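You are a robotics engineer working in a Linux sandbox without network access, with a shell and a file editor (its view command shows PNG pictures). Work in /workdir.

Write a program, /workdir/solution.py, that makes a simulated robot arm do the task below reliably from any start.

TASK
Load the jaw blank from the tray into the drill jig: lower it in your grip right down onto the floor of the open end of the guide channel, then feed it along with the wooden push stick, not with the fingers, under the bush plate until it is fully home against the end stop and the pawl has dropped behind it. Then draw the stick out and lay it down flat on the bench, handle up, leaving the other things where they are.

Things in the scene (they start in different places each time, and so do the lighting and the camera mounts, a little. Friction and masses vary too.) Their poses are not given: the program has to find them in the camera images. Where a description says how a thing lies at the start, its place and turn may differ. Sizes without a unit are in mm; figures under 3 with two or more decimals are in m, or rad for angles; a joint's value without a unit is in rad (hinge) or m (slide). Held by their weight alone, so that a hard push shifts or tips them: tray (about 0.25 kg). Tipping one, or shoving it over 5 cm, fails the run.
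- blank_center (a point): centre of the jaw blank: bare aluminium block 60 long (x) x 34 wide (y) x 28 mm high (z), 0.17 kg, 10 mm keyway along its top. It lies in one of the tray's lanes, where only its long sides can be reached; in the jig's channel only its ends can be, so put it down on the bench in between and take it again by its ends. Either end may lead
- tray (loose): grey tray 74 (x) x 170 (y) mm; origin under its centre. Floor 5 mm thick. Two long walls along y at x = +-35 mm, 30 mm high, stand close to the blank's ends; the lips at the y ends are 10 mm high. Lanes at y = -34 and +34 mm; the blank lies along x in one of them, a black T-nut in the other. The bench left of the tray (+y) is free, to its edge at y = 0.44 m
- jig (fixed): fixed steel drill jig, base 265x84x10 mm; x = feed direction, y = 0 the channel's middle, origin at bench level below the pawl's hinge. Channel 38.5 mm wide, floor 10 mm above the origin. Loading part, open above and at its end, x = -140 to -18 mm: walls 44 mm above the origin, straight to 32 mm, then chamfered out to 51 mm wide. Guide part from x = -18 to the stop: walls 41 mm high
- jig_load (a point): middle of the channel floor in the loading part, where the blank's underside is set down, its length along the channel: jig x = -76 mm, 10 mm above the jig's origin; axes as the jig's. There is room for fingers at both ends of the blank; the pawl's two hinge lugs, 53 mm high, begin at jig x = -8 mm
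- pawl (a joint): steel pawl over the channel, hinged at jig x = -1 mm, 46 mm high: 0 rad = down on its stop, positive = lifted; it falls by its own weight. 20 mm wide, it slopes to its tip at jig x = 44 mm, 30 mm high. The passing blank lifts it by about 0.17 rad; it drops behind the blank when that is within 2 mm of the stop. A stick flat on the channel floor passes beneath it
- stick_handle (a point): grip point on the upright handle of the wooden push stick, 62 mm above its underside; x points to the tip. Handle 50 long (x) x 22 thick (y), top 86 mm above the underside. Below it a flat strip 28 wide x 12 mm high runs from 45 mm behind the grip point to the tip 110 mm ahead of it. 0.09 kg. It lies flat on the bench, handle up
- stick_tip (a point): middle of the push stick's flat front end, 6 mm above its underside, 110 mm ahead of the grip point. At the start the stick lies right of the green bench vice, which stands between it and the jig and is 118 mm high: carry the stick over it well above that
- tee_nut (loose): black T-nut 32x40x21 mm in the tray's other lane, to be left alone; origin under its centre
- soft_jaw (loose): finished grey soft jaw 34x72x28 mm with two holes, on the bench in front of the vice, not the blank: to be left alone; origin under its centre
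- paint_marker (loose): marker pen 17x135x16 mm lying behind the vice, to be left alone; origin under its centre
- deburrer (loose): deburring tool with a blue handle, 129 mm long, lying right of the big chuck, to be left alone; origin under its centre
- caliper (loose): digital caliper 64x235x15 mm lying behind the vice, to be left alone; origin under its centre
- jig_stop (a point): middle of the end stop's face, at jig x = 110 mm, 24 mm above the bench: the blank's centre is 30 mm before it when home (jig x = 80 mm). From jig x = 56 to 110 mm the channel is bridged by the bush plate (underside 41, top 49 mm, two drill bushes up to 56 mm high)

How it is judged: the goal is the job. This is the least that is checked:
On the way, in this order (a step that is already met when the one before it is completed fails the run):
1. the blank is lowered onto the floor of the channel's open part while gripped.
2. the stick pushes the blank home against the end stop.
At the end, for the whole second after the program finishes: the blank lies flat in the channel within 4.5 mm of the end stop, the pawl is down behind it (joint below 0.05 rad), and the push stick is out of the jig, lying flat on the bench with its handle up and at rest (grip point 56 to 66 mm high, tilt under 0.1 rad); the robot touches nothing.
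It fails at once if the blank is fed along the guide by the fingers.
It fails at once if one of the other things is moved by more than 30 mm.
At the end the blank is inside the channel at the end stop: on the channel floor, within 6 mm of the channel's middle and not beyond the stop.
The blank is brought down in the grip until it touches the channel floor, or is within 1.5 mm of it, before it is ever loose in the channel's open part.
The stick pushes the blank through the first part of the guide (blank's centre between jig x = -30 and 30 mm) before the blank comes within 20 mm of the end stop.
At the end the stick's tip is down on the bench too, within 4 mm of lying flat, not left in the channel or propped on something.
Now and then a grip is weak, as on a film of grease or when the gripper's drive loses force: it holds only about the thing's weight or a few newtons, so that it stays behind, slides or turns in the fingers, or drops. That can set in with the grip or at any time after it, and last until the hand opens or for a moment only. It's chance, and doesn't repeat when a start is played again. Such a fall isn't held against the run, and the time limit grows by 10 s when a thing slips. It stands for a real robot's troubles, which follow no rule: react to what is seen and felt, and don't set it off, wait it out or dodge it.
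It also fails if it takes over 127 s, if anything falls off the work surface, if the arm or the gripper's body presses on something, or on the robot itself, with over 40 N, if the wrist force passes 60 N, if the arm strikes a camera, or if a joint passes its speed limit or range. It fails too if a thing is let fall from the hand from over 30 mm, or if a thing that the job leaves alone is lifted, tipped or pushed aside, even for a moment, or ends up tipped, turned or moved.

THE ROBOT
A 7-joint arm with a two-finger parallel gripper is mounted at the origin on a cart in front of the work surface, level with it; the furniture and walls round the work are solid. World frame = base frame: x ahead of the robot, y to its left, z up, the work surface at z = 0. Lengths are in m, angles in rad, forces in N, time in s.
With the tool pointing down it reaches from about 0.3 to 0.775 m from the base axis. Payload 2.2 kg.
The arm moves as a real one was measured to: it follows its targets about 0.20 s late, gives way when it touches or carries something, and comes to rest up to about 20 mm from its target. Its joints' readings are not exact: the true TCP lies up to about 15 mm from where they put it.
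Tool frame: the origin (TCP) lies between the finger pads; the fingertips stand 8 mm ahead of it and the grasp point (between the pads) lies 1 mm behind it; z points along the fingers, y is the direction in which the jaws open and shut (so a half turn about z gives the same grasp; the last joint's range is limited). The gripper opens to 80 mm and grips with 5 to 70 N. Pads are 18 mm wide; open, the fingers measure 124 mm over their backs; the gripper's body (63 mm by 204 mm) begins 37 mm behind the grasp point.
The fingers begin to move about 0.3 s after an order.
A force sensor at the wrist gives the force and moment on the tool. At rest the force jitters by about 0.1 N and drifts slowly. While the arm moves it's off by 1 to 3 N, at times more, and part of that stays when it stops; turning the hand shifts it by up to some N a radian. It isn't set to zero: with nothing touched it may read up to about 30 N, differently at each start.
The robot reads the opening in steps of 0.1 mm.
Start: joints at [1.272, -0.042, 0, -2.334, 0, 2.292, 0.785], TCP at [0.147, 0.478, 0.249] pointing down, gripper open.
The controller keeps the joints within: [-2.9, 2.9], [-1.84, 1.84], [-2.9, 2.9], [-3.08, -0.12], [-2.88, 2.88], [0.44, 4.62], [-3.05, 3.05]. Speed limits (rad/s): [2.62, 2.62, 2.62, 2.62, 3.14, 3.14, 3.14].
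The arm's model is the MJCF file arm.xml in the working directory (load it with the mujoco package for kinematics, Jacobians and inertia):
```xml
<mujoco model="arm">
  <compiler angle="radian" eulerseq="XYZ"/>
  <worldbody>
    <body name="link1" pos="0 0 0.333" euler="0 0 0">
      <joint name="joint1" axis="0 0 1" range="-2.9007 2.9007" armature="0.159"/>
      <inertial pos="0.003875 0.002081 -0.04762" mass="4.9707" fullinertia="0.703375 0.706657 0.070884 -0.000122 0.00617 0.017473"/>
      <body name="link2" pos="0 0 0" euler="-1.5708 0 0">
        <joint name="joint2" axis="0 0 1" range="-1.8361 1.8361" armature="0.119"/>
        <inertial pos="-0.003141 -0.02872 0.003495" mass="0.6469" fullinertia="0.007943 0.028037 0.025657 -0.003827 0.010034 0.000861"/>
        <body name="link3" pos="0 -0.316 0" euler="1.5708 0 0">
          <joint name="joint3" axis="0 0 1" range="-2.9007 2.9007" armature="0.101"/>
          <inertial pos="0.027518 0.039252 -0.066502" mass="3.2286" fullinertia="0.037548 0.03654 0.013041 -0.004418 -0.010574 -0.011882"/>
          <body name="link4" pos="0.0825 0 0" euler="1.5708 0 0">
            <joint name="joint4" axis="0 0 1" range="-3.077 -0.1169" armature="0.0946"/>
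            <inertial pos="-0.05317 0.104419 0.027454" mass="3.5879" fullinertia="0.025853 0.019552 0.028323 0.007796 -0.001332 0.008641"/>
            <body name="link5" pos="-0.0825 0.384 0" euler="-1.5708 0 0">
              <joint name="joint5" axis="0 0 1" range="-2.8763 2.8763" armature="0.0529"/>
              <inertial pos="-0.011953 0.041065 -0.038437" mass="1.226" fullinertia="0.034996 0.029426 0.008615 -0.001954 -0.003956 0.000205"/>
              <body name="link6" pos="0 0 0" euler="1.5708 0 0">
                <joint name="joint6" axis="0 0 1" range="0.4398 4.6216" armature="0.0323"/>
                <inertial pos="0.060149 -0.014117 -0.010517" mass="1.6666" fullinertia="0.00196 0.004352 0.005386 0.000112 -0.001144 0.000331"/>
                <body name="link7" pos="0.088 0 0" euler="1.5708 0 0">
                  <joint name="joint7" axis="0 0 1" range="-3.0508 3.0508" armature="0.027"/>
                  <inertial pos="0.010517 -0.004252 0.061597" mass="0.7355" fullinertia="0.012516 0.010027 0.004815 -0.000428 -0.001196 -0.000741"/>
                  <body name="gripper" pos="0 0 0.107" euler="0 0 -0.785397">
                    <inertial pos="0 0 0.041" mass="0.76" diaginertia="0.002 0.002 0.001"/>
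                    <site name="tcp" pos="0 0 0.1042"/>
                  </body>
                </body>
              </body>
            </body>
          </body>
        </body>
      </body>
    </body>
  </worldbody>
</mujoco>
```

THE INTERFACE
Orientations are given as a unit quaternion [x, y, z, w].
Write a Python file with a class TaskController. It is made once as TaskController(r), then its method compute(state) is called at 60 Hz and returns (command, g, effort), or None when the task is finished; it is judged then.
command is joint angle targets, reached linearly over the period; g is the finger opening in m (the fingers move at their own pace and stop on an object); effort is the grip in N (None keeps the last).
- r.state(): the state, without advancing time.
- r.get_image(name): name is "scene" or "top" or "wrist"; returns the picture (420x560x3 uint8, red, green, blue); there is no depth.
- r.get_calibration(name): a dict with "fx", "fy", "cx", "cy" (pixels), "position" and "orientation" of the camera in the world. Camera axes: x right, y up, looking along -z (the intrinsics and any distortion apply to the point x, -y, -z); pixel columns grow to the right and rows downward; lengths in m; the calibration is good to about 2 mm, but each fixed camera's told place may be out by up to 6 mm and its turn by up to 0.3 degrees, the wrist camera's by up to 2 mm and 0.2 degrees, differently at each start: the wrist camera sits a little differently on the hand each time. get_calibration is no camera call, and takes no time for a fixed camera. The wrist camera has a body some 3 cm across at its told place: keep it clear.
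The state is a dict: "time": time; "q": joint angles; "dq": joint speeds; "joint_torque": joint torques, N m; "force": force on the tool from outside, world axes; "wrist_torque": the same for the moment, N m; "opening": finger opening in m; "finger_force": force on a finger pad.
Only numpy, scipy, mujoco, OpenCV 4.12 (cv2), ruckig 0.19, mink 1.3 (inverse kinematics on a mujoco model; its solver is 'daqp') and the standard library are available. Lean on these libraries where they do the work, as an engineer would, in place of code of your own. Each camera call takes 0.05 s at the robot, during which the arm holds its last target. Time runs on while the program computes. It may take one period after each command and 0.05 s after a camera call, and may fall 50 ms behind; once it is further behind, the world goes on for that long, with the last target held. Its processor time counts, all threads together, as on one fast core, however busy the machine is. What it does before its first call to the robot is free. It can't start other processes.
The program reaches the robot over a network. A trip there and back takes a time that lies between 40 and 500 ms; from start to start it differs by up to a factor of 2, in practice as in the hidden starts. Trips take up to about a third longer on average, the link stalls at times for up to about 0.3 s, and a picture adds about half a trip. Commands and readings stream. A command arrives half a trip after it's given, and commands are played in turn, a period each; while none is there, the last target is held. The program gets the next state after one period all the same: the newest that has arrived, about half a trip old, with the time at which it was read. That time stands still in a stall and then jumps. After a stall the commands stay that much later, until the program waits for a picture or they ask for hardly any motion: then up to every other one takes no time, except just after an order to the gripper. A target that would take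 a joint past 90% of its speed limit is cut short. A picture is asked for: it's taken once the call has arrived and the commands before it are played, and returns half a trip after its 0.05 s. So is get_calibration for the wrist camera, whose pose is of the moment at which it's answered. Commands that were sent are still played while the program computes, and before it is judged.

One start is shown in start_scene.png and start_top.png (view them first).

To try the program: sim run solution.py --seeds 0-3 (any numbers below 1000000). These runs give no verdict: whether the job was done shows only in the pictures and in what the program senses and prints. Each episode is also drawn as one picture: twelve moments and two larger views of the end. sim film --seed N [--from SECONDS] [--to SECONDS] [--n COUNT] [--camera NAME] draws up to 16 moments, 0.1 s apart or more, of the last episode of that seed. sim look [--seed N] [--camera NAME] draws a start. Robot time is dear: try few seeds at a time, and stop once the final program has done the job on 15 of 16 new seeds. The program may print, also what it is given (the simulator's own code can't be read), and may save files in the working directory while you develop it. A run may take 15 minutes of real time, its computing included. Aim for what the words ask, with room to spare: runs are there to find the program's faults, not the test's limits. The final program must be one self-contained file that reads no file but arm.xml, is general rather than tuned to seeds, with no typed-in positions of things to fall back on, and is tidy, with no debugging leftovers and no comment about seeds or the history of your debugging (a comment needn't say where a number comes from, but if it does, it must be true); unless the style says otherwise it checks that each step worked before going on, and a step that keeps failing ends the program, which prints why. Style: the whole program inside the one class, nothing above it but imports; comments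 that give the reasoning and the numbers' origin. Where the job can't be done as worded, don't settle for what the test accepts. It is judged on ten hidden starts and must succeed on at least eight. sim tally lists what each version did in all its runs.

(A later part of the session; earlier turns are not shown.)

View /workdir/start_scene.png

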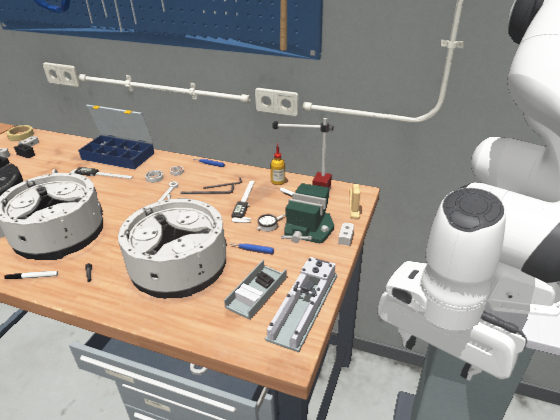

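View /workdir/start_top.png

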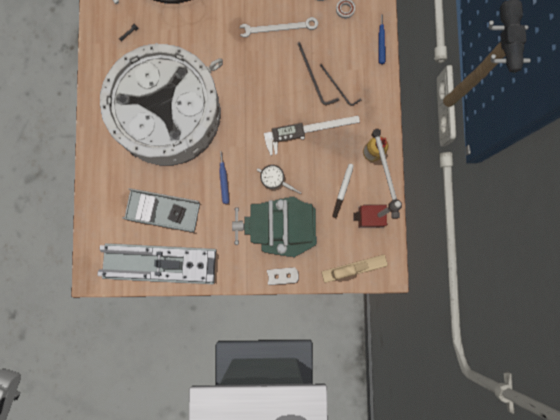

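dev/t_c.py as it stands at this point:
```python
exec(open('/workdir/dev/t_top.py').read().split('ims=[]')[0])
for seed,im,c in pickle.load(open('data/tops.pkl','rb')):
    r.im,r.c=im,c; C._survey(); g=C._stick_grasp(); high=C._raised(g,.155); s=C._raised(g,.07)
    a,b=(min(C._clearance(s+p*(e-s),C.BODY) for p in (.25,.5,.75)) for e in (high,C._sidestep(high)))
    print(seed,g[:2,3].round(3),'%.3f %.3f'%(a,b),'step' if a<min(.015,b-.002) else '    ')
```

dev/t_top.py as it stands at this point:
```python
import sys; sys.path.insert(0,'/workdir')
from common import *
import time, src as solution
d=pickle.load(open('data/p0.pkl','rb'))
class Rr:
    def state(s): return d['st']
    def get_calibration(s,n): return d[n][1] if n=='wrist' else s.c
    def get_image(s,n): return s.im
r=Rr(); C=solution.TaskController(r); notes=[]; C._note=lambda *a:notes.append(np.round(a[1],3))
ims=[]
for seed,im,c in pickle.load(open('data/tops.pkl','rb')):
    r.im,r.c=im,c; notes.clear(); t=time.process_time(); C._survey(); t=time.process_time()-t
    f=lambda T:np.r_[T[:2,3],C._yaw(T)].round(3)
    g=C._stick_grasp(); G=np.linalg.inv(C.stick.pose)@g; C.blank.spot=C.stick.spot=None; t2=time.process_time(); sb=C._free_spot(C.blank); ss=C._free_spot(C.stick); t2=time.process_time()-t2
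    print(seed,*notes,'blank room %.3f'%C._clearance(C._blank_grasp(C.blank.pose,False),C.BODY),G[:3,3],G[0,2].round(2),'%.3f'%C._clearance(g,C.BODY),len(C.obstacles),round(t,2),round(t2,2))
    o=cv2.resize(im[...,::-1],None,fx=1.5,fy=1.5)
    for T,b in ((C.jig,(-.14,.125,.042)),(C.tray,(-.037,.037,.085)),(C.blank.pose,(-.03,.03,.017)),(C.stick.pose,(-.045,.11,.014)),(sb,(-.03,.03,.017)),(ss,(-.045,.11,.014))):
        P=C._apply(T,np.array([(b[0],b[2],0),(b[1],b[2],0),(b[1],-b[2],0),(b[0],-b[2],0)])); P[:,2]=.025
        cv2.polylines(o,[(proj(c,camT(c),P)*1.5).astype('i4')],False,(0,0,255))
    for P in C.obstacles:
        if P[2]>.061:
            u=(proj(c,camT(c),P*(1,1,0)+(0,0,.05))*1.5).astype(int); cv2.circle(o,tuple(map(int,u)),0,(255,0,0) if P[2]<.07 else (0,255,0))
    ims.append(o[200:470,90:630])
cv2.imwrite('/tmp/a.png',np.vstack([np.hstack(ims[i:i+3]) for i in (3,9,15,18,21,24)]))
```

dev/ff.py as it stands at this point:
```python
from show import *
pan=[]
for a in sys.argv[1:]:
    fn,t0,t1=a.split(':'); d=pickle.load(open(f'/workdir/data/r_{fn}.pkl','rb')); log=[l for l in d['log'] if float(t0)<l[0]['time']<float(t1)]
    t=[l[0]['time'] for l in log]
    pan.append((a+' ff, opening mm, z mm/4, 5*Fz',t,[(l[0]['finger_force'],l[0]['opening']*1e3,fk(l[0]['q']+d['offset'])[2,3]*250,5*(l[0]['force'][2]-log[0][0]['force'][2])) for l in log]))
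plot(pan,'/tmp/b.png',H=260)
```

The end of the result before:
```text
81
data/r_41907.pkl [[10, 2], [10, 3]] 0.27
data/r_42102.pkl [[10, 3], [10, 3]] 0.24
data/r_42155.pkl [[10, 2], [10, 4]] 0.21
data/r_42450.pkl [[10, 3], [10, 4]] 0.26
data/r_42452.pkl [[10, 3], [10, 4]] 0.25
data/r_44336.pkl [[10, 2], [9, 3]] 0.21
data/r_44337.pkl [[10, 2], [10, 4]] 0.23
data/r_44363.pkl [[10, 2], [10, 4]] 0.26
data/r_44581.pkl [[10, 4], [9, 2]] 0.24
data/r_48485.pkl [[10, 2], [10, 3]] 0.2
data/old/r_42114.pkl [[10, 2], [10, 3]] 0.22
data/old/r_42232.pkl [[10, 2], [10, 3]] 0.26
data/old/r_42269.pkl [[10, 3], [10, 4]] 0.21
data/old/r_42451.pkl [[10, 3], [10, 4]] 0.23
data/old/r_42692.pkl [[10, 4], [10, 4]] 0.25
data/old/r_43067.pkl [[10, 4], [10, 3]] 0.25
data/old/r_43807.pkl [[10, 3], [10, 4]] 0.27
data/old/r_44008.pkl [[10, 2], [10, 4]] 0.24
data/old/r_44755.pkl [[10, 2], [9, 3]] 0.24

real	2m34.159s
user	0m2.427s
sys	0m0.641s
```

```bash
cd /workdir; export OMP_NUM_THREADS=1 OPENBLAS_NUM_THREADS=1; cat > dev/t_top2.py <<'E'
exec(open('/workdir/dev/t_top.py').read().split('ims=[]')[0])
import os
ref,c=d['top']
sift=cv2.SIFT_create(contrastThreshold=.01); g=lambda i:cv2.cvtColor(i,cv2.COLOR_RGB2GRAY)
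mask=np.zeros((420,560),'u1'); mask[:300,60:420]=255
k0,d0=sift.detectAndCompute(g(ref),mask); ims=[]
for fn in sorted(glob.glob('data/looks/*.png')):
    seed=os.path.basename(fn)[:-4]
    im=cv2.imread(fn)[...,::-1].copy(); k,dd=sift.detectAndCompute(g(im),None)
    ms=[a for a,b in cv2.BFMatcher().knnMatch(d0,dd,k=2) if a.distance<.8*b.distance]
    A,inl=cv2.estimateAffine2D(np.float32([k[a.trainIdx].pt for a in ms]),np.float32([k0[a.queryIdx].pt for a in ms]),ransacReprojThreshold=1.5)
    im=cv2.warpAffine(im,A,(560,420),flags=cv2.INTER_CUBIC,borderMode=cv2.BORDER_REPLICATE)
    r.im,r.c=im,c; notes.clear()
    try: C._survey()
    except C.Setback as e: print(seed,'FAIL',e,notes); continue
    C.obstacles=np.r_[C.obstacles,C._apply(C.jig,C._edges(C.JIG)[0][::3])]
    gr=C._stick_grasp(); G=np.linalg.inv(C.stick.pose)@gr; C.blank.spot=C.stick.spot=None; sb=C._free_spot(C.blank); ss=C._free_spot(C.stick)
    lanes=[C.overhead.light[C._patch(C.tray,.018,.014,y=y)].mean() for y in (-.034,.034)]
    bg=C._blank_grasp(C.blank.pose,False); br=C._clearance(bg,C.BODY); br2=C._clearance(C._raised(bg,.008),C.BODY) if br<.006 else br
    print(seed,*notes[:4],'lane %.2f'%abs(np.diff(lanes)[0]),'blank room %.3f'%br2,'stick room %.3f'%C._clearance(gr,C.BODY),'ends',C._ends_free(sb),'%.3f'%C._clearance(C._blank_grasp(sb,True),C._gripper(.076)),'%.3f'%C._clearance(ss,C.STICK),sb[:2,3].round(3),ss[:2,3].round(3),len(C.obstacles))
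    o=cv2.resize(im[...,::-1],None,fx=1.,fy=1.)
    for T,b in ((C.jig,(-.14,.125,.042)),(C.tray,(-.037,.037,.085)),(C.blank.pose,(-.03,.03,.017)),(C.stick.pose,(-.045,.11,.014)),(sb,(-.03,.03,.017)),(ss,(-.045,.11,.014))):
        P=C._apply(T,np.array([(b[0],b[2],0),(b[1],b[2],0),(b[1],-b[2],0),(b[0],-b[2],0)])); P[:,2]=.025
        cv2.polylines(o,[(proj(c,camT(c),P)).astype('i4')],False,(0,0,255))
    o=o[150:310,65:420].copy(); cv2.putText(o,seed,(150,15),0,.5,(255,0,0),1); ims.append(o)
ims+=[ims[0]*0]*(-len(ims)%5)
rows=[np.hstack(ims[i:i+5]) for i in range(0,len(ims),5)]
cv2.imwrite('/tmp/a.png',np.vstack(rows[:9])); cv2.imwrite('/tmp/b.png',np.vstack(rows[9:]))
E
python dev/t_top2.py
```

View /tmp/a.png

View /tmp/b.png

```text
1000 0.863 0.91 0.803 0.795 lane 1.01 blank room 0.009 stick room 0.030 ends True 0.026 0.025 [0.534 0.385] [0.534 0.365] 5542
1001 0.868 0.882 0.898 0.779 lane 0.77 blank room 0.009 stick room 0.008 ends True 0.018 0.028 [0.62  0.385] [0.58  0.355] 5258
1002 0.826 0.88 0.388 0.79 lane 1.21 blank room 0.009 stick room 0.024 ends True 0.024 0.022 [0.588 0.365] [0.558 0.315] 5588
1003 0.856 0.891 0.881 0.759 lane 1.07 blank room 0.009 stick room 0.005 ends True 0.023 0.023 [0.56  0.365] [0.52  0.325] 5658
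1004 0.837 0.849 0.913 0.797 lane 1.03 blank room 0.009 stick room 0.030 ends True 0.014 0.025 [0.626 0.385] [0.586 0.355] 5520
1005 0.831 0.853 0.724 0.747 lane 1.12 blank room 0.009 stick room 0.022 ends True 0.020 0.023 [0.616 0.385] [0.526 0.375] 5432
1006 0.899 0.916 0.901 0.775 lane 0.83 blank room 0.008 stick room 0.027 ends True 0.025 0.022 [0.608 0.385] [0.568 0.325] 5470
1007 0.879 0.905 0.779 0.774 lane 1.08 blank room 0.009 stick room 0.028 ends True 0.030 0.023 [0.608 0.415] [0.568 0.395] 5336
1008 0.871 0.924 0.913 0.805 lane 1.05 blank room 0.009 stick room 0.030 ends True 0.030 0.027 [0.574 0.395] [0.534 0.375] 5370
1009 0.884 0.876 0.849 0.805 lane 1.22 blank room 0.009 stick room 0.004 ends True 0.023 0.028 [0.57  0.395] [0.54  0.375] 5380
1010 0.852 0.892 0.786 0.792 lane 0.57 blank room 0.005 stick room 0.012 ends True 0.024 0.025 [0.598 0.375] [0.558 0.335] 5678
1011 0.886 0.899 0.563 0.774 lane 0.99 blank room -0.017 stick room -0.006 ends True 0.021 0.026 [0.606 0.375] [0.556 0.315] 5696
1012 0.847 0.904 0.919 0.805 lane 1.29 blank room 0.009 stick room 0.028 ends True 0.020 0.026 [0.616 0.395] [0.636 0.395] 5530
1013 0.849 0.875 0.859 0.785 lane 0.87 blank room 0.009 stick room 0.022 ends True 0.025 0.024 [0.6   0.375] [0.55  0.325] 5448
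1014 0.843 0.886 0.902 0.783 lane 1.09 blank room 0.009 stick room 0.022 ends True 0.023 0.030 [0.6   0.375] [0.54  0.355] 5638
1015 0.831 0.854 0.867 0.776 lane 1.09 blank room -0.016 stick room 0.020 ends True 0.023 0.024 [0.57  0.355] [0.53  0.295] 5442
1016 0.88 0.865 0.751 0.777 lane 0.83 blank room 0.009 stick room 0.030 ends True 0.025 0.024 [0.622 0.395] [0.572 0.365] 5374
1017 0.865 0.889 0.715 0.789 lane 0.87 blank room 0.009 stick room 0.024 ends True 0.024 0.026 [0.61  0.385] [0.54  0.375] 5450
1018 0.857 0.881 0.901 0.774 lane 1.02 blank room 0.009 stick room 0.030 ends True 0.027 0.024 [0.602 0.385] [0.552 0.355] 5400
1019 0.863 0.857 0.868 0.758 lane 0.76 blank room 0.001 stick room 0.028 ends True 0.021 0.023 [0.604 0.375] [0.554 0.335] 5714
1020 0.861 0.931 0.784 0.772 lane 0.74 blank room 0.000 stick room 0.030 ends True 0.023 0.028 [0.588 0.365] [0.548 0.335] 5404
1021 0.917 0.886 0.892 0.8 lane 1.12 blank room 0.009 stick room 0.022 ends True 0.022 0.022 [0.564 0.395] [0.584 0.345] 5398
1022 0.864 0.876 0.857 0.768 lane 0.98 blank room 0.009 stick room 0.030 ends True 0.025 0.025 [0.608 0.385] [0.518 0.385] 5286
1023 0.844 0.823 0.825 0.749 lane 1.19 blank room 0.009 stick room 0.004 ends True 0.028 0.024 [0.606 0.385] [0.536 0.355] 5526
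1024 0.888 0.898 0.878 0.771 lane 0.98 blank room -0.001 stick room 0.030 ends True 0.026 0.025 [0.574 0.355] [0.524 0.325] 5338
1025 0.852 0.896 0.907 0.787 lane 1.05 blank room 0.009 stick room 0.023 ends True 0.024 0.022 [0.61  0.385] [0.56  0.375] 5594
1026 0.877 0.893 0.892 0.79 lane 0.97 blank room 0.009 stick room 0.030 ends True 0.025 0.023 [0.594 0.375] [0.544 0.355] 5562
1027 0.903 0.89 0.585 0.769 lane 0.90 blank room 0.009 stick room 0.030 ends True 0.025 0.030 [0.614 0.385] [0.564 0.365] 5210
1028 0.894 0.898 0.824 0.79 lane 0.68 blank room 0.009 stick room 0.002 ends True 0.026 0.030 [0.612 0.385] [0.562 0.375] 5518
1029 0.865 0.876 0.889 0.779 lane 0.98 blank room -0.016 stick room 0.027 ends True 0.027 0.025 [0.5   0.375] [0.52  0.285] 5468
1030 0.825 0.846 0.788 0.755 lane 0.99 blank room 0.009 stick room 0.030 ends True 0.011 0.022 [0.632 0.385] [0.552 0.375] 5332
1031 0.877 0.904 0.787 0.786 lane 0.97 blank room 0.009 stick room 0.030 ends True 0.021 0.024 [0.612 0.385] [0.622 0.385] 4824
1032 0.865 0.904 0.888 0.813 lane 0.84 blank room 0.009 stick room 0.030 ends True 0.030 0.030 [0.592 0.375] [0.562 0.355] 5586
1033 0.859 0.879 0.882 0.781 lane 1.11 blank room 0.009 stick room 0.014 ends True 0.024 0.022 [0.66  0.415] [0.66  0.405] 5390
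1034 0.853 0.897 0.914 0.779 lane 0.93 blank room 0.009 stick room 0.016 ends True 0.016 0.025 [0.624 0.385] [0.554 0.375] 5276
1035 0.88 0.903 0.74 0.774 lane 0.96 blank room 0.009 stick room 0.030 ends True 0.023 0.027 [0.624 0.395] [0.574 0.365] 5324
1036 0.848 0.849 0.517 0.791 lane 1.15 blank room 0.009 stick room 0.030 ends True 0.019 0.028 [0.59  0.385] [0.56  0.375] 5430
1037 0.805 0.772 0.857 0.747 lane 0.72 blank room 0.009 stick room 0.015 ends True 0.022 0.027 [0.63  0.405] [0.63  0.395] 5340
1038 0.856 0.867 0.845 0.768 lane 1.14 blank room 0.009 stick room 0.018 ends True 0.022 0.024 [0.606 0.375] [0.536 0.375] 5490
1039 0.872 0.883 0.69 0.8 lane 0.92 blank room 0.009 stick room 0.014 ends True 0.028 0.028 [0.57  0.375] [0.56  0.345] 5476
1040 0.91 0.882 0.721 0.79 lane 0.80 blank room 0.009 stick room 0.023 ends True 0.030 0.029 [0.514 0.385] [0.514 0.355] 5290
1041 0.864 0.899 0.807 0.804 lane 0.85 blank room 0.009 stick room 0.028 ends True 0.023 0.024 [0.502 0.375] [0.522 0.315] 5552
1042 0.859 0.862 0.837 0.743 lane 1.10 blank room 0.009 stick room 0.030 ends True 0.023 0.022 [0.604 0.375] [0.514 0.375] 5660
1043 0.847 0.893 0.701 0.794 lane 1.18 blank room 0.000 stick room 0.014 ends True 0.022 0.022 [0.528 0.375] [0.528 0.335] 5404
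1044 0.88 0.853 0.63 0.765 lane 1.20 blank room 0.009 stick room 0.030 ends True 0.023 0.022 [0.636 0.405] [0.546 0.405] 5546
1045 0.894 0.892 0.786 0.795 lane 0.96 blank room 0.009 stick room 0.019 ends True 0.030 0.025 [0.582 0.375] [0.562 0.335] 5578
1046 0.875 0.829 0.783 0.769 lane 0.92 blank room 0.009 stick room 0.030 ends True 0.014 0.021 [0.63  0.385] [0.55  0.375] 5260
1047 0.83 0.843 0.806 0.788 lane 1.10 blank room 0.009 stick room 0.030 ends True 0.028 0.028 [0.572 0.355] [0.522 0.295] 5742
1048 0.807 0.825 0.809 0.775 lane 1.14 blank room -0.000 stick room 0.005 ends True 0.026 0.025 [0.568 0.365] [0.528 0.335] 5554
1049 0.854 0.872 0.905 0.81 lane 1.12 blank room 0.009 stick room 0.022 ends True 0.026 0.022 [0.606 0.385] [0.526 0.365] 5554
1050 0.829 0.84 0.663 0.757 lane 1.15 blank room 0.009 stick room 0.021 ends True 0.018 0.018 [0.618 0.385] [0.538 0.385] 5298
1051 0.868 0.87 0.89 0.795 lane 1.10 blank room -0.006 stick room 0.030 ends True 0.022 0.022 [0.6   0.375] [0.56  0.315] 5700
1052 0.873 0.893 0.85 0.77 lane 1.02 blank room 0.009 stick room 0.005 ends True 0.027 0.025 [0.594 0.385] [0.564 0.355] 5536
1053 0.873 0.874 0.823 0.784 lane 1.27 blank room -0.001 stick room 0.012 ends True 0.023 0.026 [0.598 0.375] [0.518 0.375] 5554
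1054 0.882 0.886 0.887 0.787 lane 1.15 blank room -0.011 stick room 0.024 ends True 0.025 0.022 [0.568 0.345] [0.518 0.305] 5540
1055 0.852 0.872 0.56 0.769 lane 1.02 blank room 0.009 stick room 0.025 ends True 0.026 0.026 [0.602 0.375] [0.502 0.365] 5320
1056 0.886 0.886 0.758 0.769 lane 1.18 blank room 0.009 stick room 0.030 ends True 0.027 0.026 [0.598 0.385] [0.548 0.355] 5456
1057 0.889 0.9 0.745 0.783 lane 0.96 blank room 0.009 stick room 0.009 ends True 0.030 0.026 [0.588 0.385] [0.568 0.355] 5172
1058 0.895 0.893 0.88 0.815 lane 1.01 blank room 0.009 stick room 0.015 ends True 0.026 0.028 [0.6   0.375] [0.5   0.365] 5068
1059 0.888 0.899 0.839 0.764 lane 0.92 blank room 0.008 stick room 0.017 ends True 0.025 0.023 [0.59  0.365] [0.54  0.325] 5484
1060 0.906 0.887 0.879 0.805 lane 1.10 blank room 0.009 stick room 0.030 ends True 0.027 0.022 [0.606 0.385] [0.526 0.355] 5590
1061 0.874 0.896 0.793 0.819 lane 1.05 blank room 0.009 stick room 0.028 ends True 0.024 0.029 [0.59  0.365] [0.54  0.315] 5580
1062 0.874 0.85 0.866 0.809 lane 1.02 blank room 0.009 stick room 0.022 ends True 0.021 0.028 [0.616 0.385] [0.526 0.375] 5294
1063 0.828 0.841 0.887 0.752 lane 1.09 blank room 0.009 stick room 0.015 ends True 0.021 0.022 [0.592 0.395] [0.552 0.365] 5382
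1064 0.863 0.871 0.907 0.77 lane 1.17 blank room 0.009 stick room 0.028 ends True 0.024 0.028 [0.624 0.395] [0.564 0.375] 5604
1065 0.858 0.875 0.899 0.821 lane 1.01 blank room 0.009 stick room 0.025 ends True 0.030 0.027 [0.548 0.375] [0.548 0.355] 5340
1066 0.867 0.895 0.902 0.793 lane 1.11 blank room 0.009 stick room 0.019 ends True 0.023 0.028 [0.578 0.395] [0.538 0.365] 5470
1067 0.867 0.887 0.534 0.781 lane 0.96 blank room 0.009 stick room 0.026 ends True 0.025 0.028 [0.604 0.385] [0.504 0.385] 5586
1068 0.88 0.876 0.866 0.769 lane 1.11 blank room 0.009 stick room 0.030 ends True 0.024 0.024 [0.602 0.375] [0.522 0.375] 5676
1069 0.854 0.884 0.876 0.784 lane 0.94 blank room 0.009 stick room 0.030 ends True 0.024 0.024 [0.64  0.405] [0.57  0.405] 5338
1070 0.872 0.92 0.866 0.788 lane 0.77 blank room 0.001 stick room 0.030 ends True 0.024 0.027 [0.6   0.375] [0.55  0.325] 5364
1071 0.846 0.855 0.858 0.785 lane 1.06 blank room 0.009 stick room 0.025 ends True 0.022 0.029 [0.6   0.375] [0.52  0.385] 5264
1072 0.879 0.889 0.877 0.788 lane 1.27 blank room 0.009 stick room 0.016 ends True 0.018 0.021 [0.612 0.385] [0.622 0.385] 5380
1073 0.864 0.885 0.75 0.766 lane 1.04 blank room 0.009 stick room 0.014 ends True 0.029 0.023 [0.578 0.365] [0.528 0.335] 5586
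1074 0.879 0.883 0.703 0.799 lane 1.18 blank room 0.009 stick room 0.010 ends True 0.020 0.024 [0.616 0.385] [0.536 0.375] 5452
1075 0.806 0.873 0.886 0.766 lane 0.89 blank room 0.009 stick room 0.013 ends True 0.027 0.023 [0.594 0.375] [0.544 0.295] 5394
1076 0.856 0.906 0.857 0.801 lane 0.96 blank room 0.009 stick room 0.015 ends True 0.023 0.024 [0.624 0.395] [0.524 0.395] 5426
1077 0.836 0.784 0.662 0.753 lane 0.84 blank room 0.009 stick room 0.030 ends True 0.030 0.029 [0.606 0.405] [0.566 0.385] 5204
1078 0.885 0.854 0.747 0.774 lane 1.26 blank room 0.009 stick room 0.030 ends True 0.030 0.022 [0.564 0.385] [0.554 0.365] 5310
1079 0.884 0.872 0.908 0.795 lane 1.12 blank room 0.009 stick room 0.030 ends True 0.022 0.024 [0.628 0.395] [0.568 0.365] 5416
207 0.855 0.852 0.748 0.78 lane 1.33 blank room 0.009 stick room 0.030 ends True 0.025 0.022 [0.566 0.385] [0.506 0.375] 5572
```

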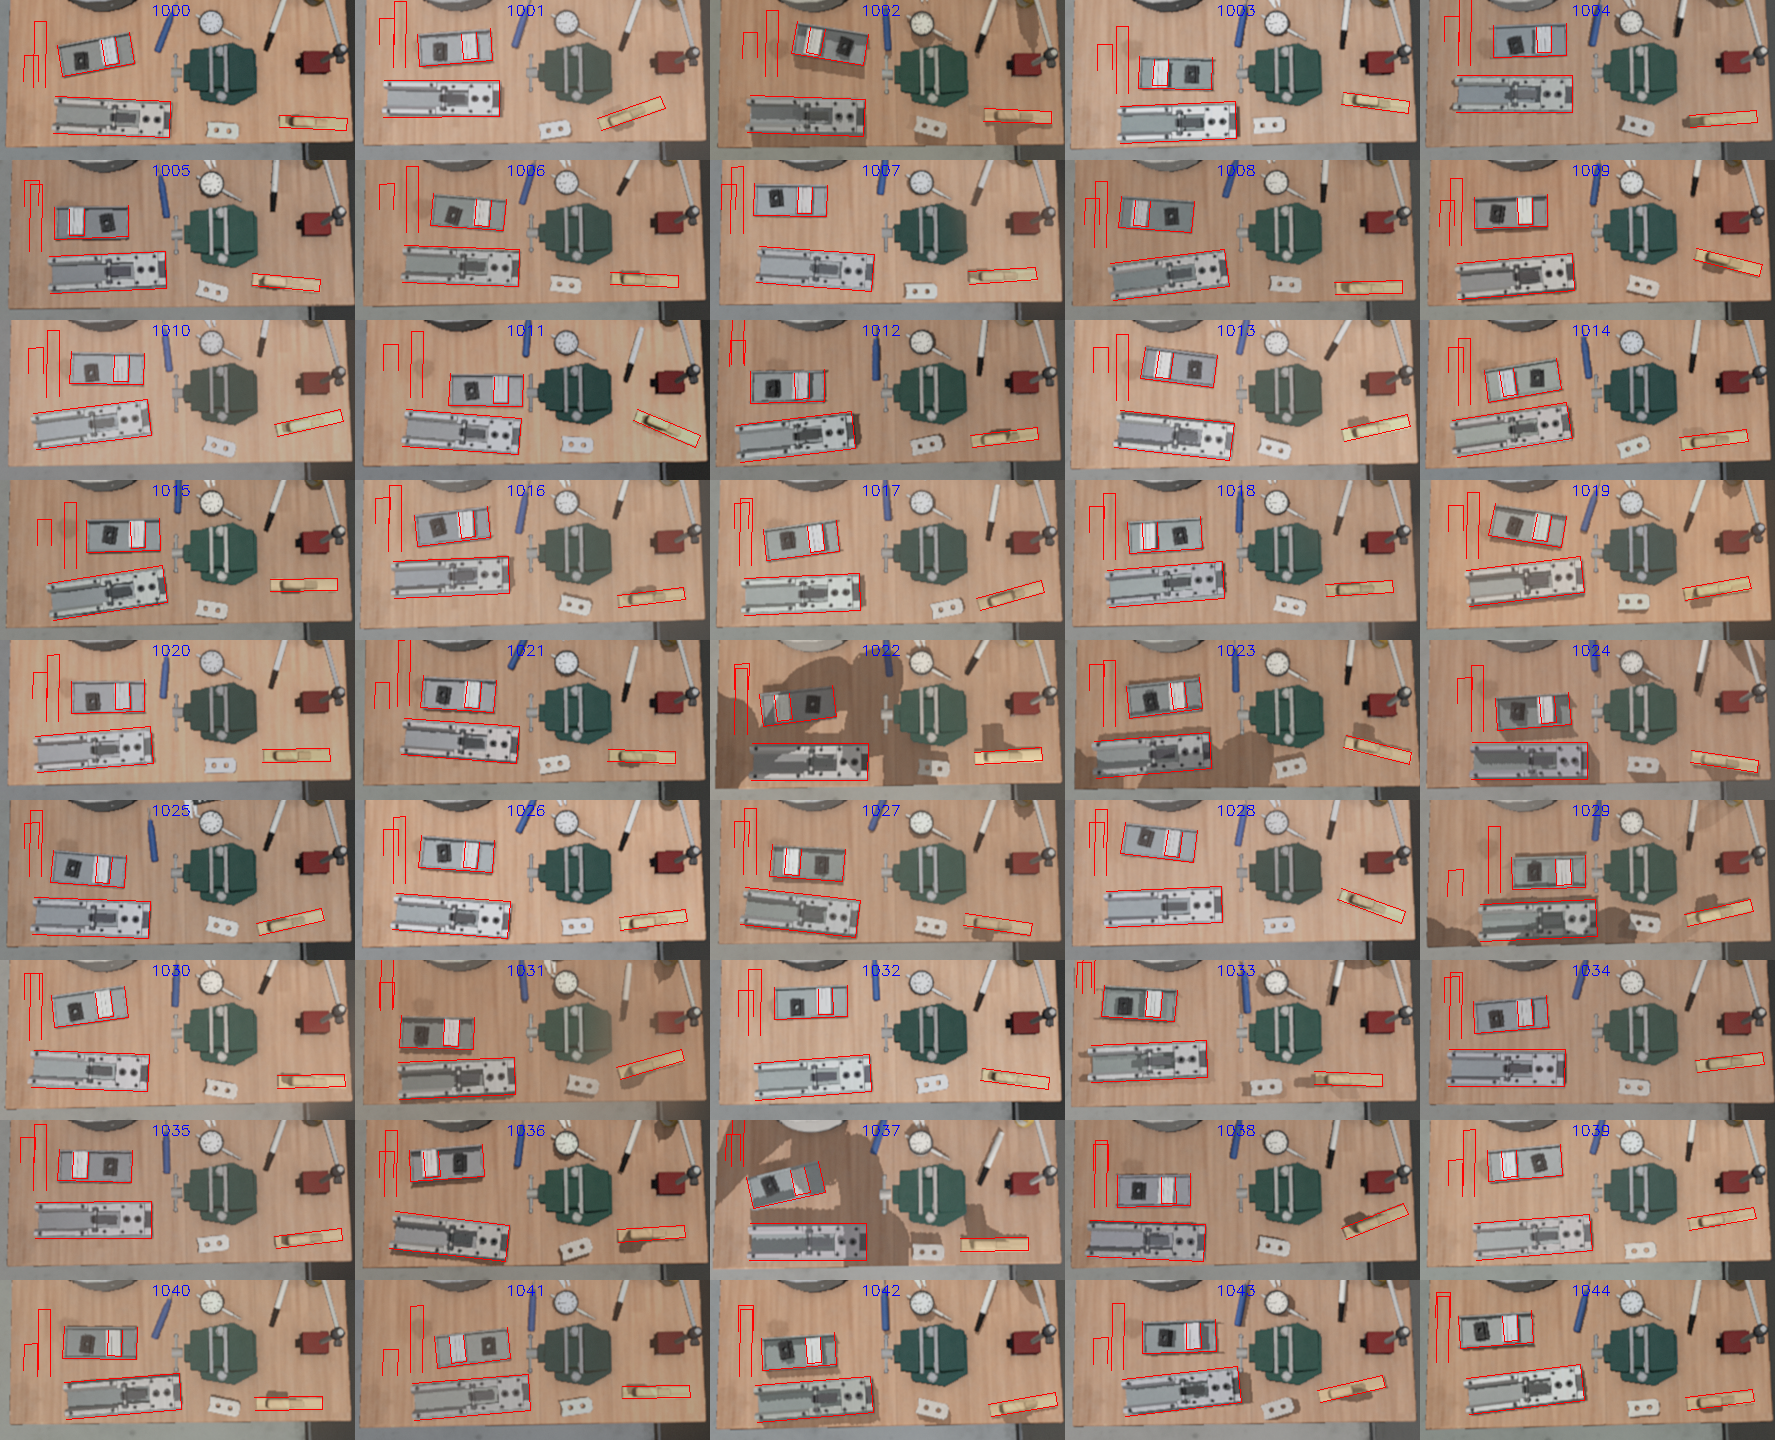

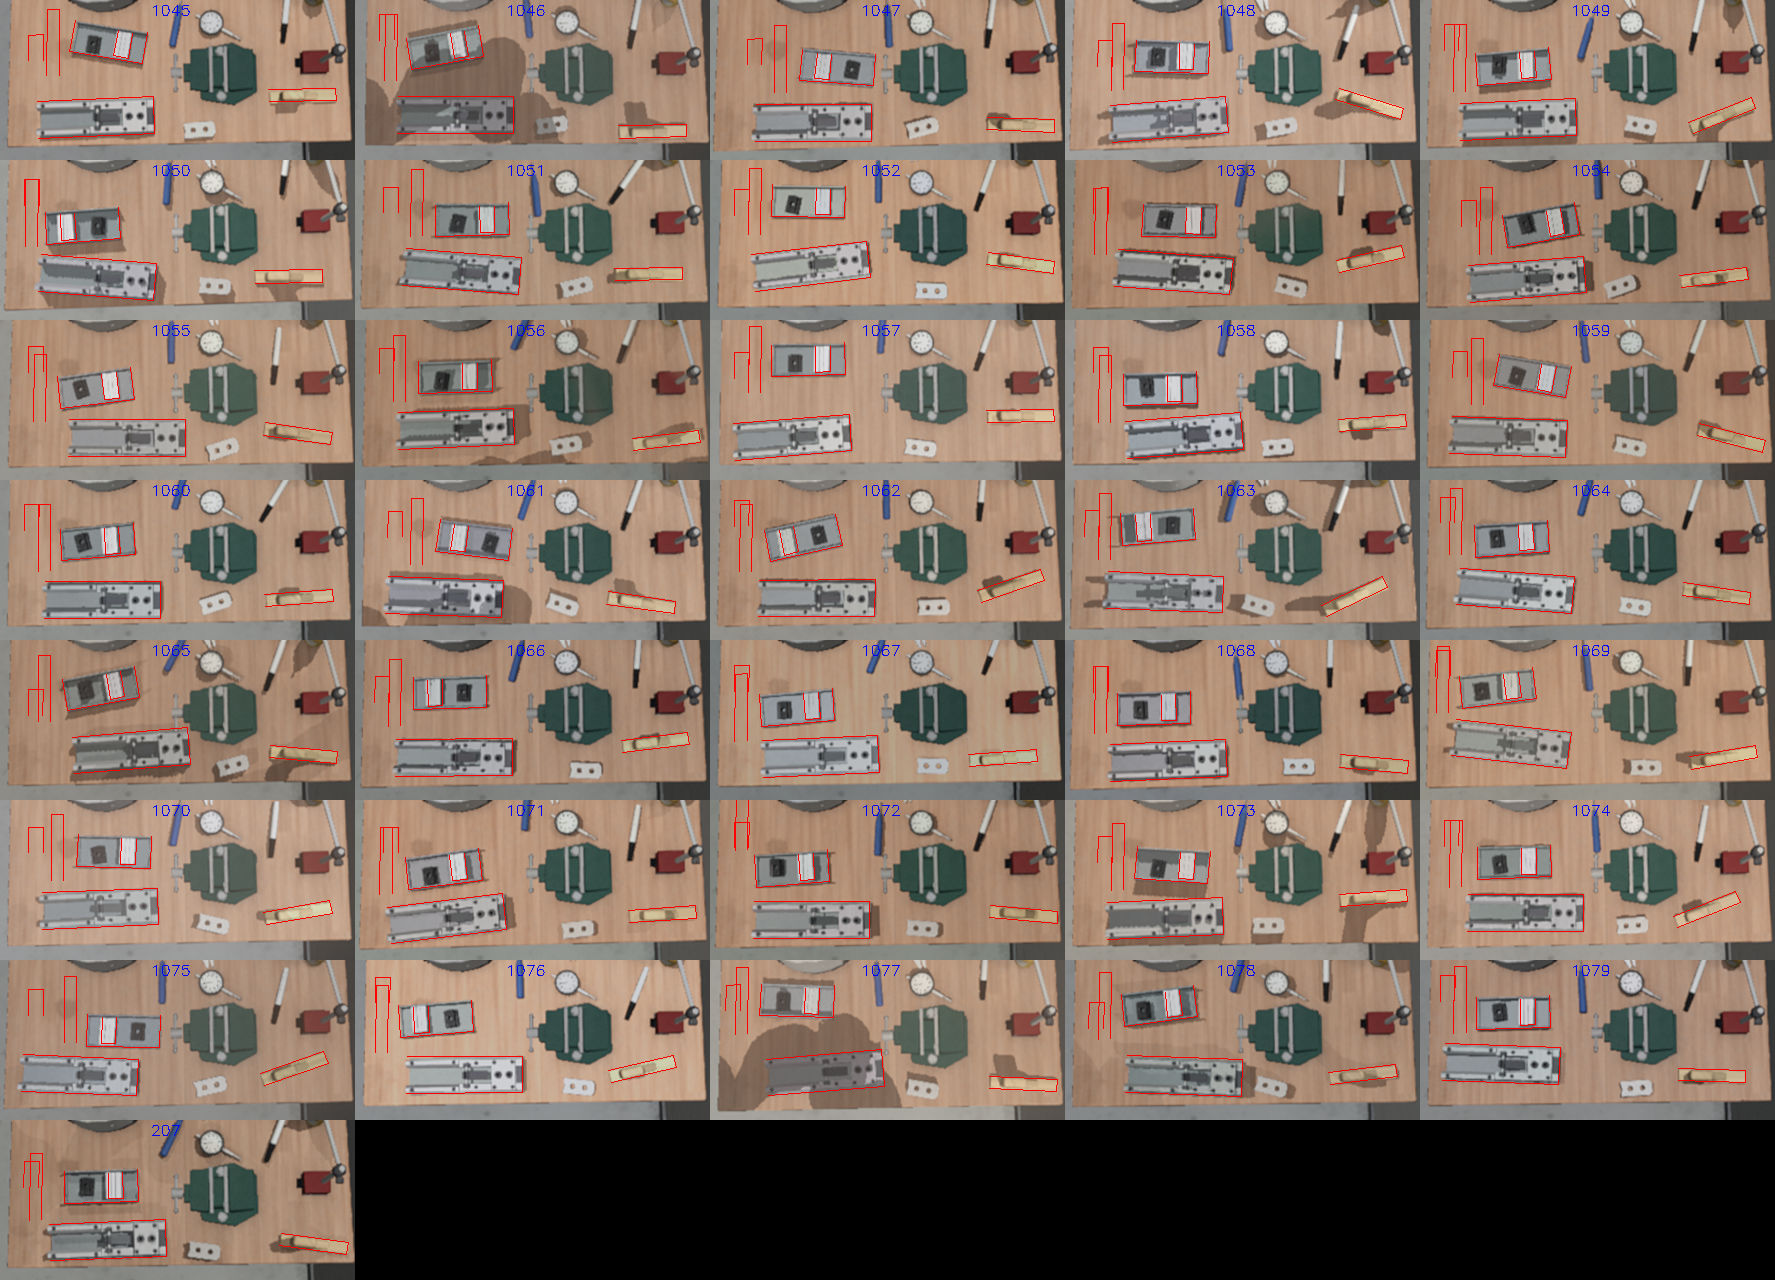

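```bash
cd /workdir; sim run dev/run.py --seeds 1011,1029,1037 2>&1 | cut -c1-170
```

```text
seed 1011: ran (83.18 s, 4.18 s of it while the program computed)
  peaks (forces smoothed over 0.04 s; joint_speed as a share of its limit): {'wrist_N': 6.66, 'joint_speed': 0.47}
  printed:
    4.2 sockets [10, 3]
    6.8 sockets [10, 3]
    6.8 jig fit 0.077 [10, 10] [ 1.254 -8.354 -9.038  1.277  0.042 -0.908 -2.129 -1.398 -0.466]
    8.9 locate blank 0.909 [0.533 0.115 0.019] 3.112
    12.0 grip blank 0.0337 49.9999
    15.3 in hand blank 0.9163 [-0.64  -0.068  0.559] [ 0.002 -0.011 -0.001]
    17.5 down 2.8067 -0.0002
    21.8 locate blank 0.9085 [0.542 0.384 0.014] 3.1402
    24.6 grip blank 0.0597 49.9988
    27.8 in hand blank 0.8691 [-0.13  -0.128 -0.376] [-0.001 -0.015 -0.   ]
    31.2 down 5.138 0.0024
    33.9 locate blank 0.8797 [0.443 0.271 0.024] -1.6746
    37.3 locate stick 0.6638 [ 0.449 -0.239 -0.   ] -1.9541
    41.9 grip stick 0.0218 31.9849
    At 42 s the grip on the stick felt weak.
    46.1 locate stick 0.8642 [ 0.447 -0.238 -0.   ] -1.9458
    49.4 grip stick 0.0217 50.008
    At 50 s the grip on the stick felt weak.
    53.2 locate stick 0.7849 [ 0.446 -0.238 -0.   ] -1.9298
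    57.0 grip stick 0.0217 49.8512
    61.9 in hand stick 0.8994 [-0.574 -0.392  0.127] [-0.004  0.005  0.01 ]
    68.7 in hand stick 0.9451 [-0.143  0.008  0.004] [0.001 0.01  0.001]
    68.7 push 4.2046 0.0503
    73.7 in hand stick 0.913 [ 0.393 -0.07  -0.356] [-0.002 -0.011 -0.001]
    75.9 down 3.4878 0.0006
    79.3 locate stick 0.9204 [ 0.502  0.374 -0.   ] -0.0106
    81.6 inspect 0.7385 -0.0006 0.6954 0.2664
    Done: the blank is 0.6 mm from the stop with the pawl down behind it, and the stick lies flat on the bench.
    WEAK blank 28.4-28.5 median 15.9 N
    WEAK stick 41.9-41.9 median 32.0 N
    saved /workdir/data/r_43486.pkl
seed 1029: ran (71.34 s, 4.94 s of it while the program computed)
  peaks (forces smoothed over 0.04 s; joint_speed as a share of its limit): {'wrist_N': 7.06, 'joint_speed': 0.49}
  printed:
    4.5 sockets [10, 3]
    7.1 sockets [10, 3]
    7.1 jig fit 0.0382 [10, 10] [-12.91   -2.907  -8.696  -0.243   1.193  -0.834  -0.712  -2.661  -0.278]
    9.4 locate blank 0.8959 [0.525 0.117 0.019] -3.1366
    12.7 grip blank 0.0337 49.9984
    15.9 in hand blank 0.8885 [-0.451 -0.224  0.272] [ 0.001 -0.011  0.003]
    18.1 down 0.9839 -0.0007
    19.0 down 3.6935 -0.0011
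    23.4 locate blank 0.8348 [0.505 0.365 0.014] -3.138
    26.4 grip blank 0.0597 49.9994
    29.9 in hand blank 0.8012 [ 0.104 -0.128 -0.517] [-0.    -0.018  0.001]
    33.5 down 2.2747 -0.0001
    36.6 locate blank 0.8068 [0.416 0.245 0.024] -1.5553
    40.1 locate stick 0.8686 [ 0.42  -0.208 -0.   ] -1.3512
    43.7 grip stick 0.0217 49.9719
    48.6 in hand stick 0.8366 [-0.388 -0.113  0.894] [-0.003  0.003  0.004]
    56.0 in hand stick 0.771 [ 0.23  -0.139 -0.319] [-0.001  0.008  0.001]
    56.0 push 5.157 0.0499
    61.4 in hand stick 0.8185 [-0.221  0.246  0.55 ] [ 0.001 -0.007 -0.001]
    63.9 down 2.0401 -0.0009
    67.3 locate stick 0.8044 [ 0.524  0.275 -0.   ] 0.0033
    69.8 inspect 0.7985 -0.0004 0.7177 0.3335
    Done: the blank is 0.4 mm from the stop with the pawl down behind it, and the stick lies flat on the bench.
    WEAK blank 12.8-18.9 median 37.2 N
    saved /workdir/data/r_41697.pkl
seed 1037: ran (70.16 s, 3.84 s of it while the program computed)
  peaks (forces smoothed over 0.04 s; joint_speed as a share of its limit): {'wrist_N': 7.78, 'joint_speed': 0.6}
  printed:
    4.4 sockets [10, 2]
    7.0 sockets [10, 3]
    7.0 jig fit 0.0289 [10, 10] [-4.967  7.679  2.988  0.621  0.139  0.409 -1.015  0.688  0.163]
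    9.4 locate blank 0.7847 [0.553 0.237 0.019] -2.8945
    12.7 grip blank 0.0338 49.9998
    15.6 in hand blank 0.9278 [-2.413 -0.019  0.053] [ 0.001 -0.019  0.003]
    17.8 down 3.0717 0.0009
    22.2 locate blank 0.9045 [0.616 0.394 0.014] 3.1414
    25.2 grip blank 0.0597 49.9954
    28.6 in hand blank 0.9407 [-0.051  0.071 -0.367] [-0.001 -0.015 -0.002]
    32.6 down 3.2287 -0.0005
    35.6 locate blank 0.9142 [0.418 0.286 0.024] -1.5822
    39.1 locate stick 0.795 [ 0.405 -0.176 -0.   ] -1.5822
    42.7 grip stick 0.0217 49.9975
    47.6 in hand stick 0.8979 [-0.361 -0.092  0.574] [-0.001  0.001  0.001]
    54.6 in hand stick 0.7412 [ 0.113 -0.086 -0.214] [0.    0.006 0.001]
    54.6 push 4.3875 0.0501
    60.0 in hand stick 0.8742 [ 0.124 -0.017  0.084] [-0.001 -0.007  0.001]
    62.2 down 2.5321 0.0006
    65.6 locate stick 0.8423 [0.636 0.386 0.   ] 0.0019
    68.5 inspect 0.7684 -0.0005 0.5977 0.3769
    Done: the blank is 0.5 mm from the stop with the pawl down behind it, and the stick lies flat on the bench.
    saved /workdir/data/r_41763.pkl
seed 1011 drawn, picture: /workdir/pics/film_34_1011.png
seed 1029 drawn, picture: /workdir/pics/film_34_1029.png
seed 1037 drawn, picture: /workdir/pics/film_34_1037.png
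3 run
```

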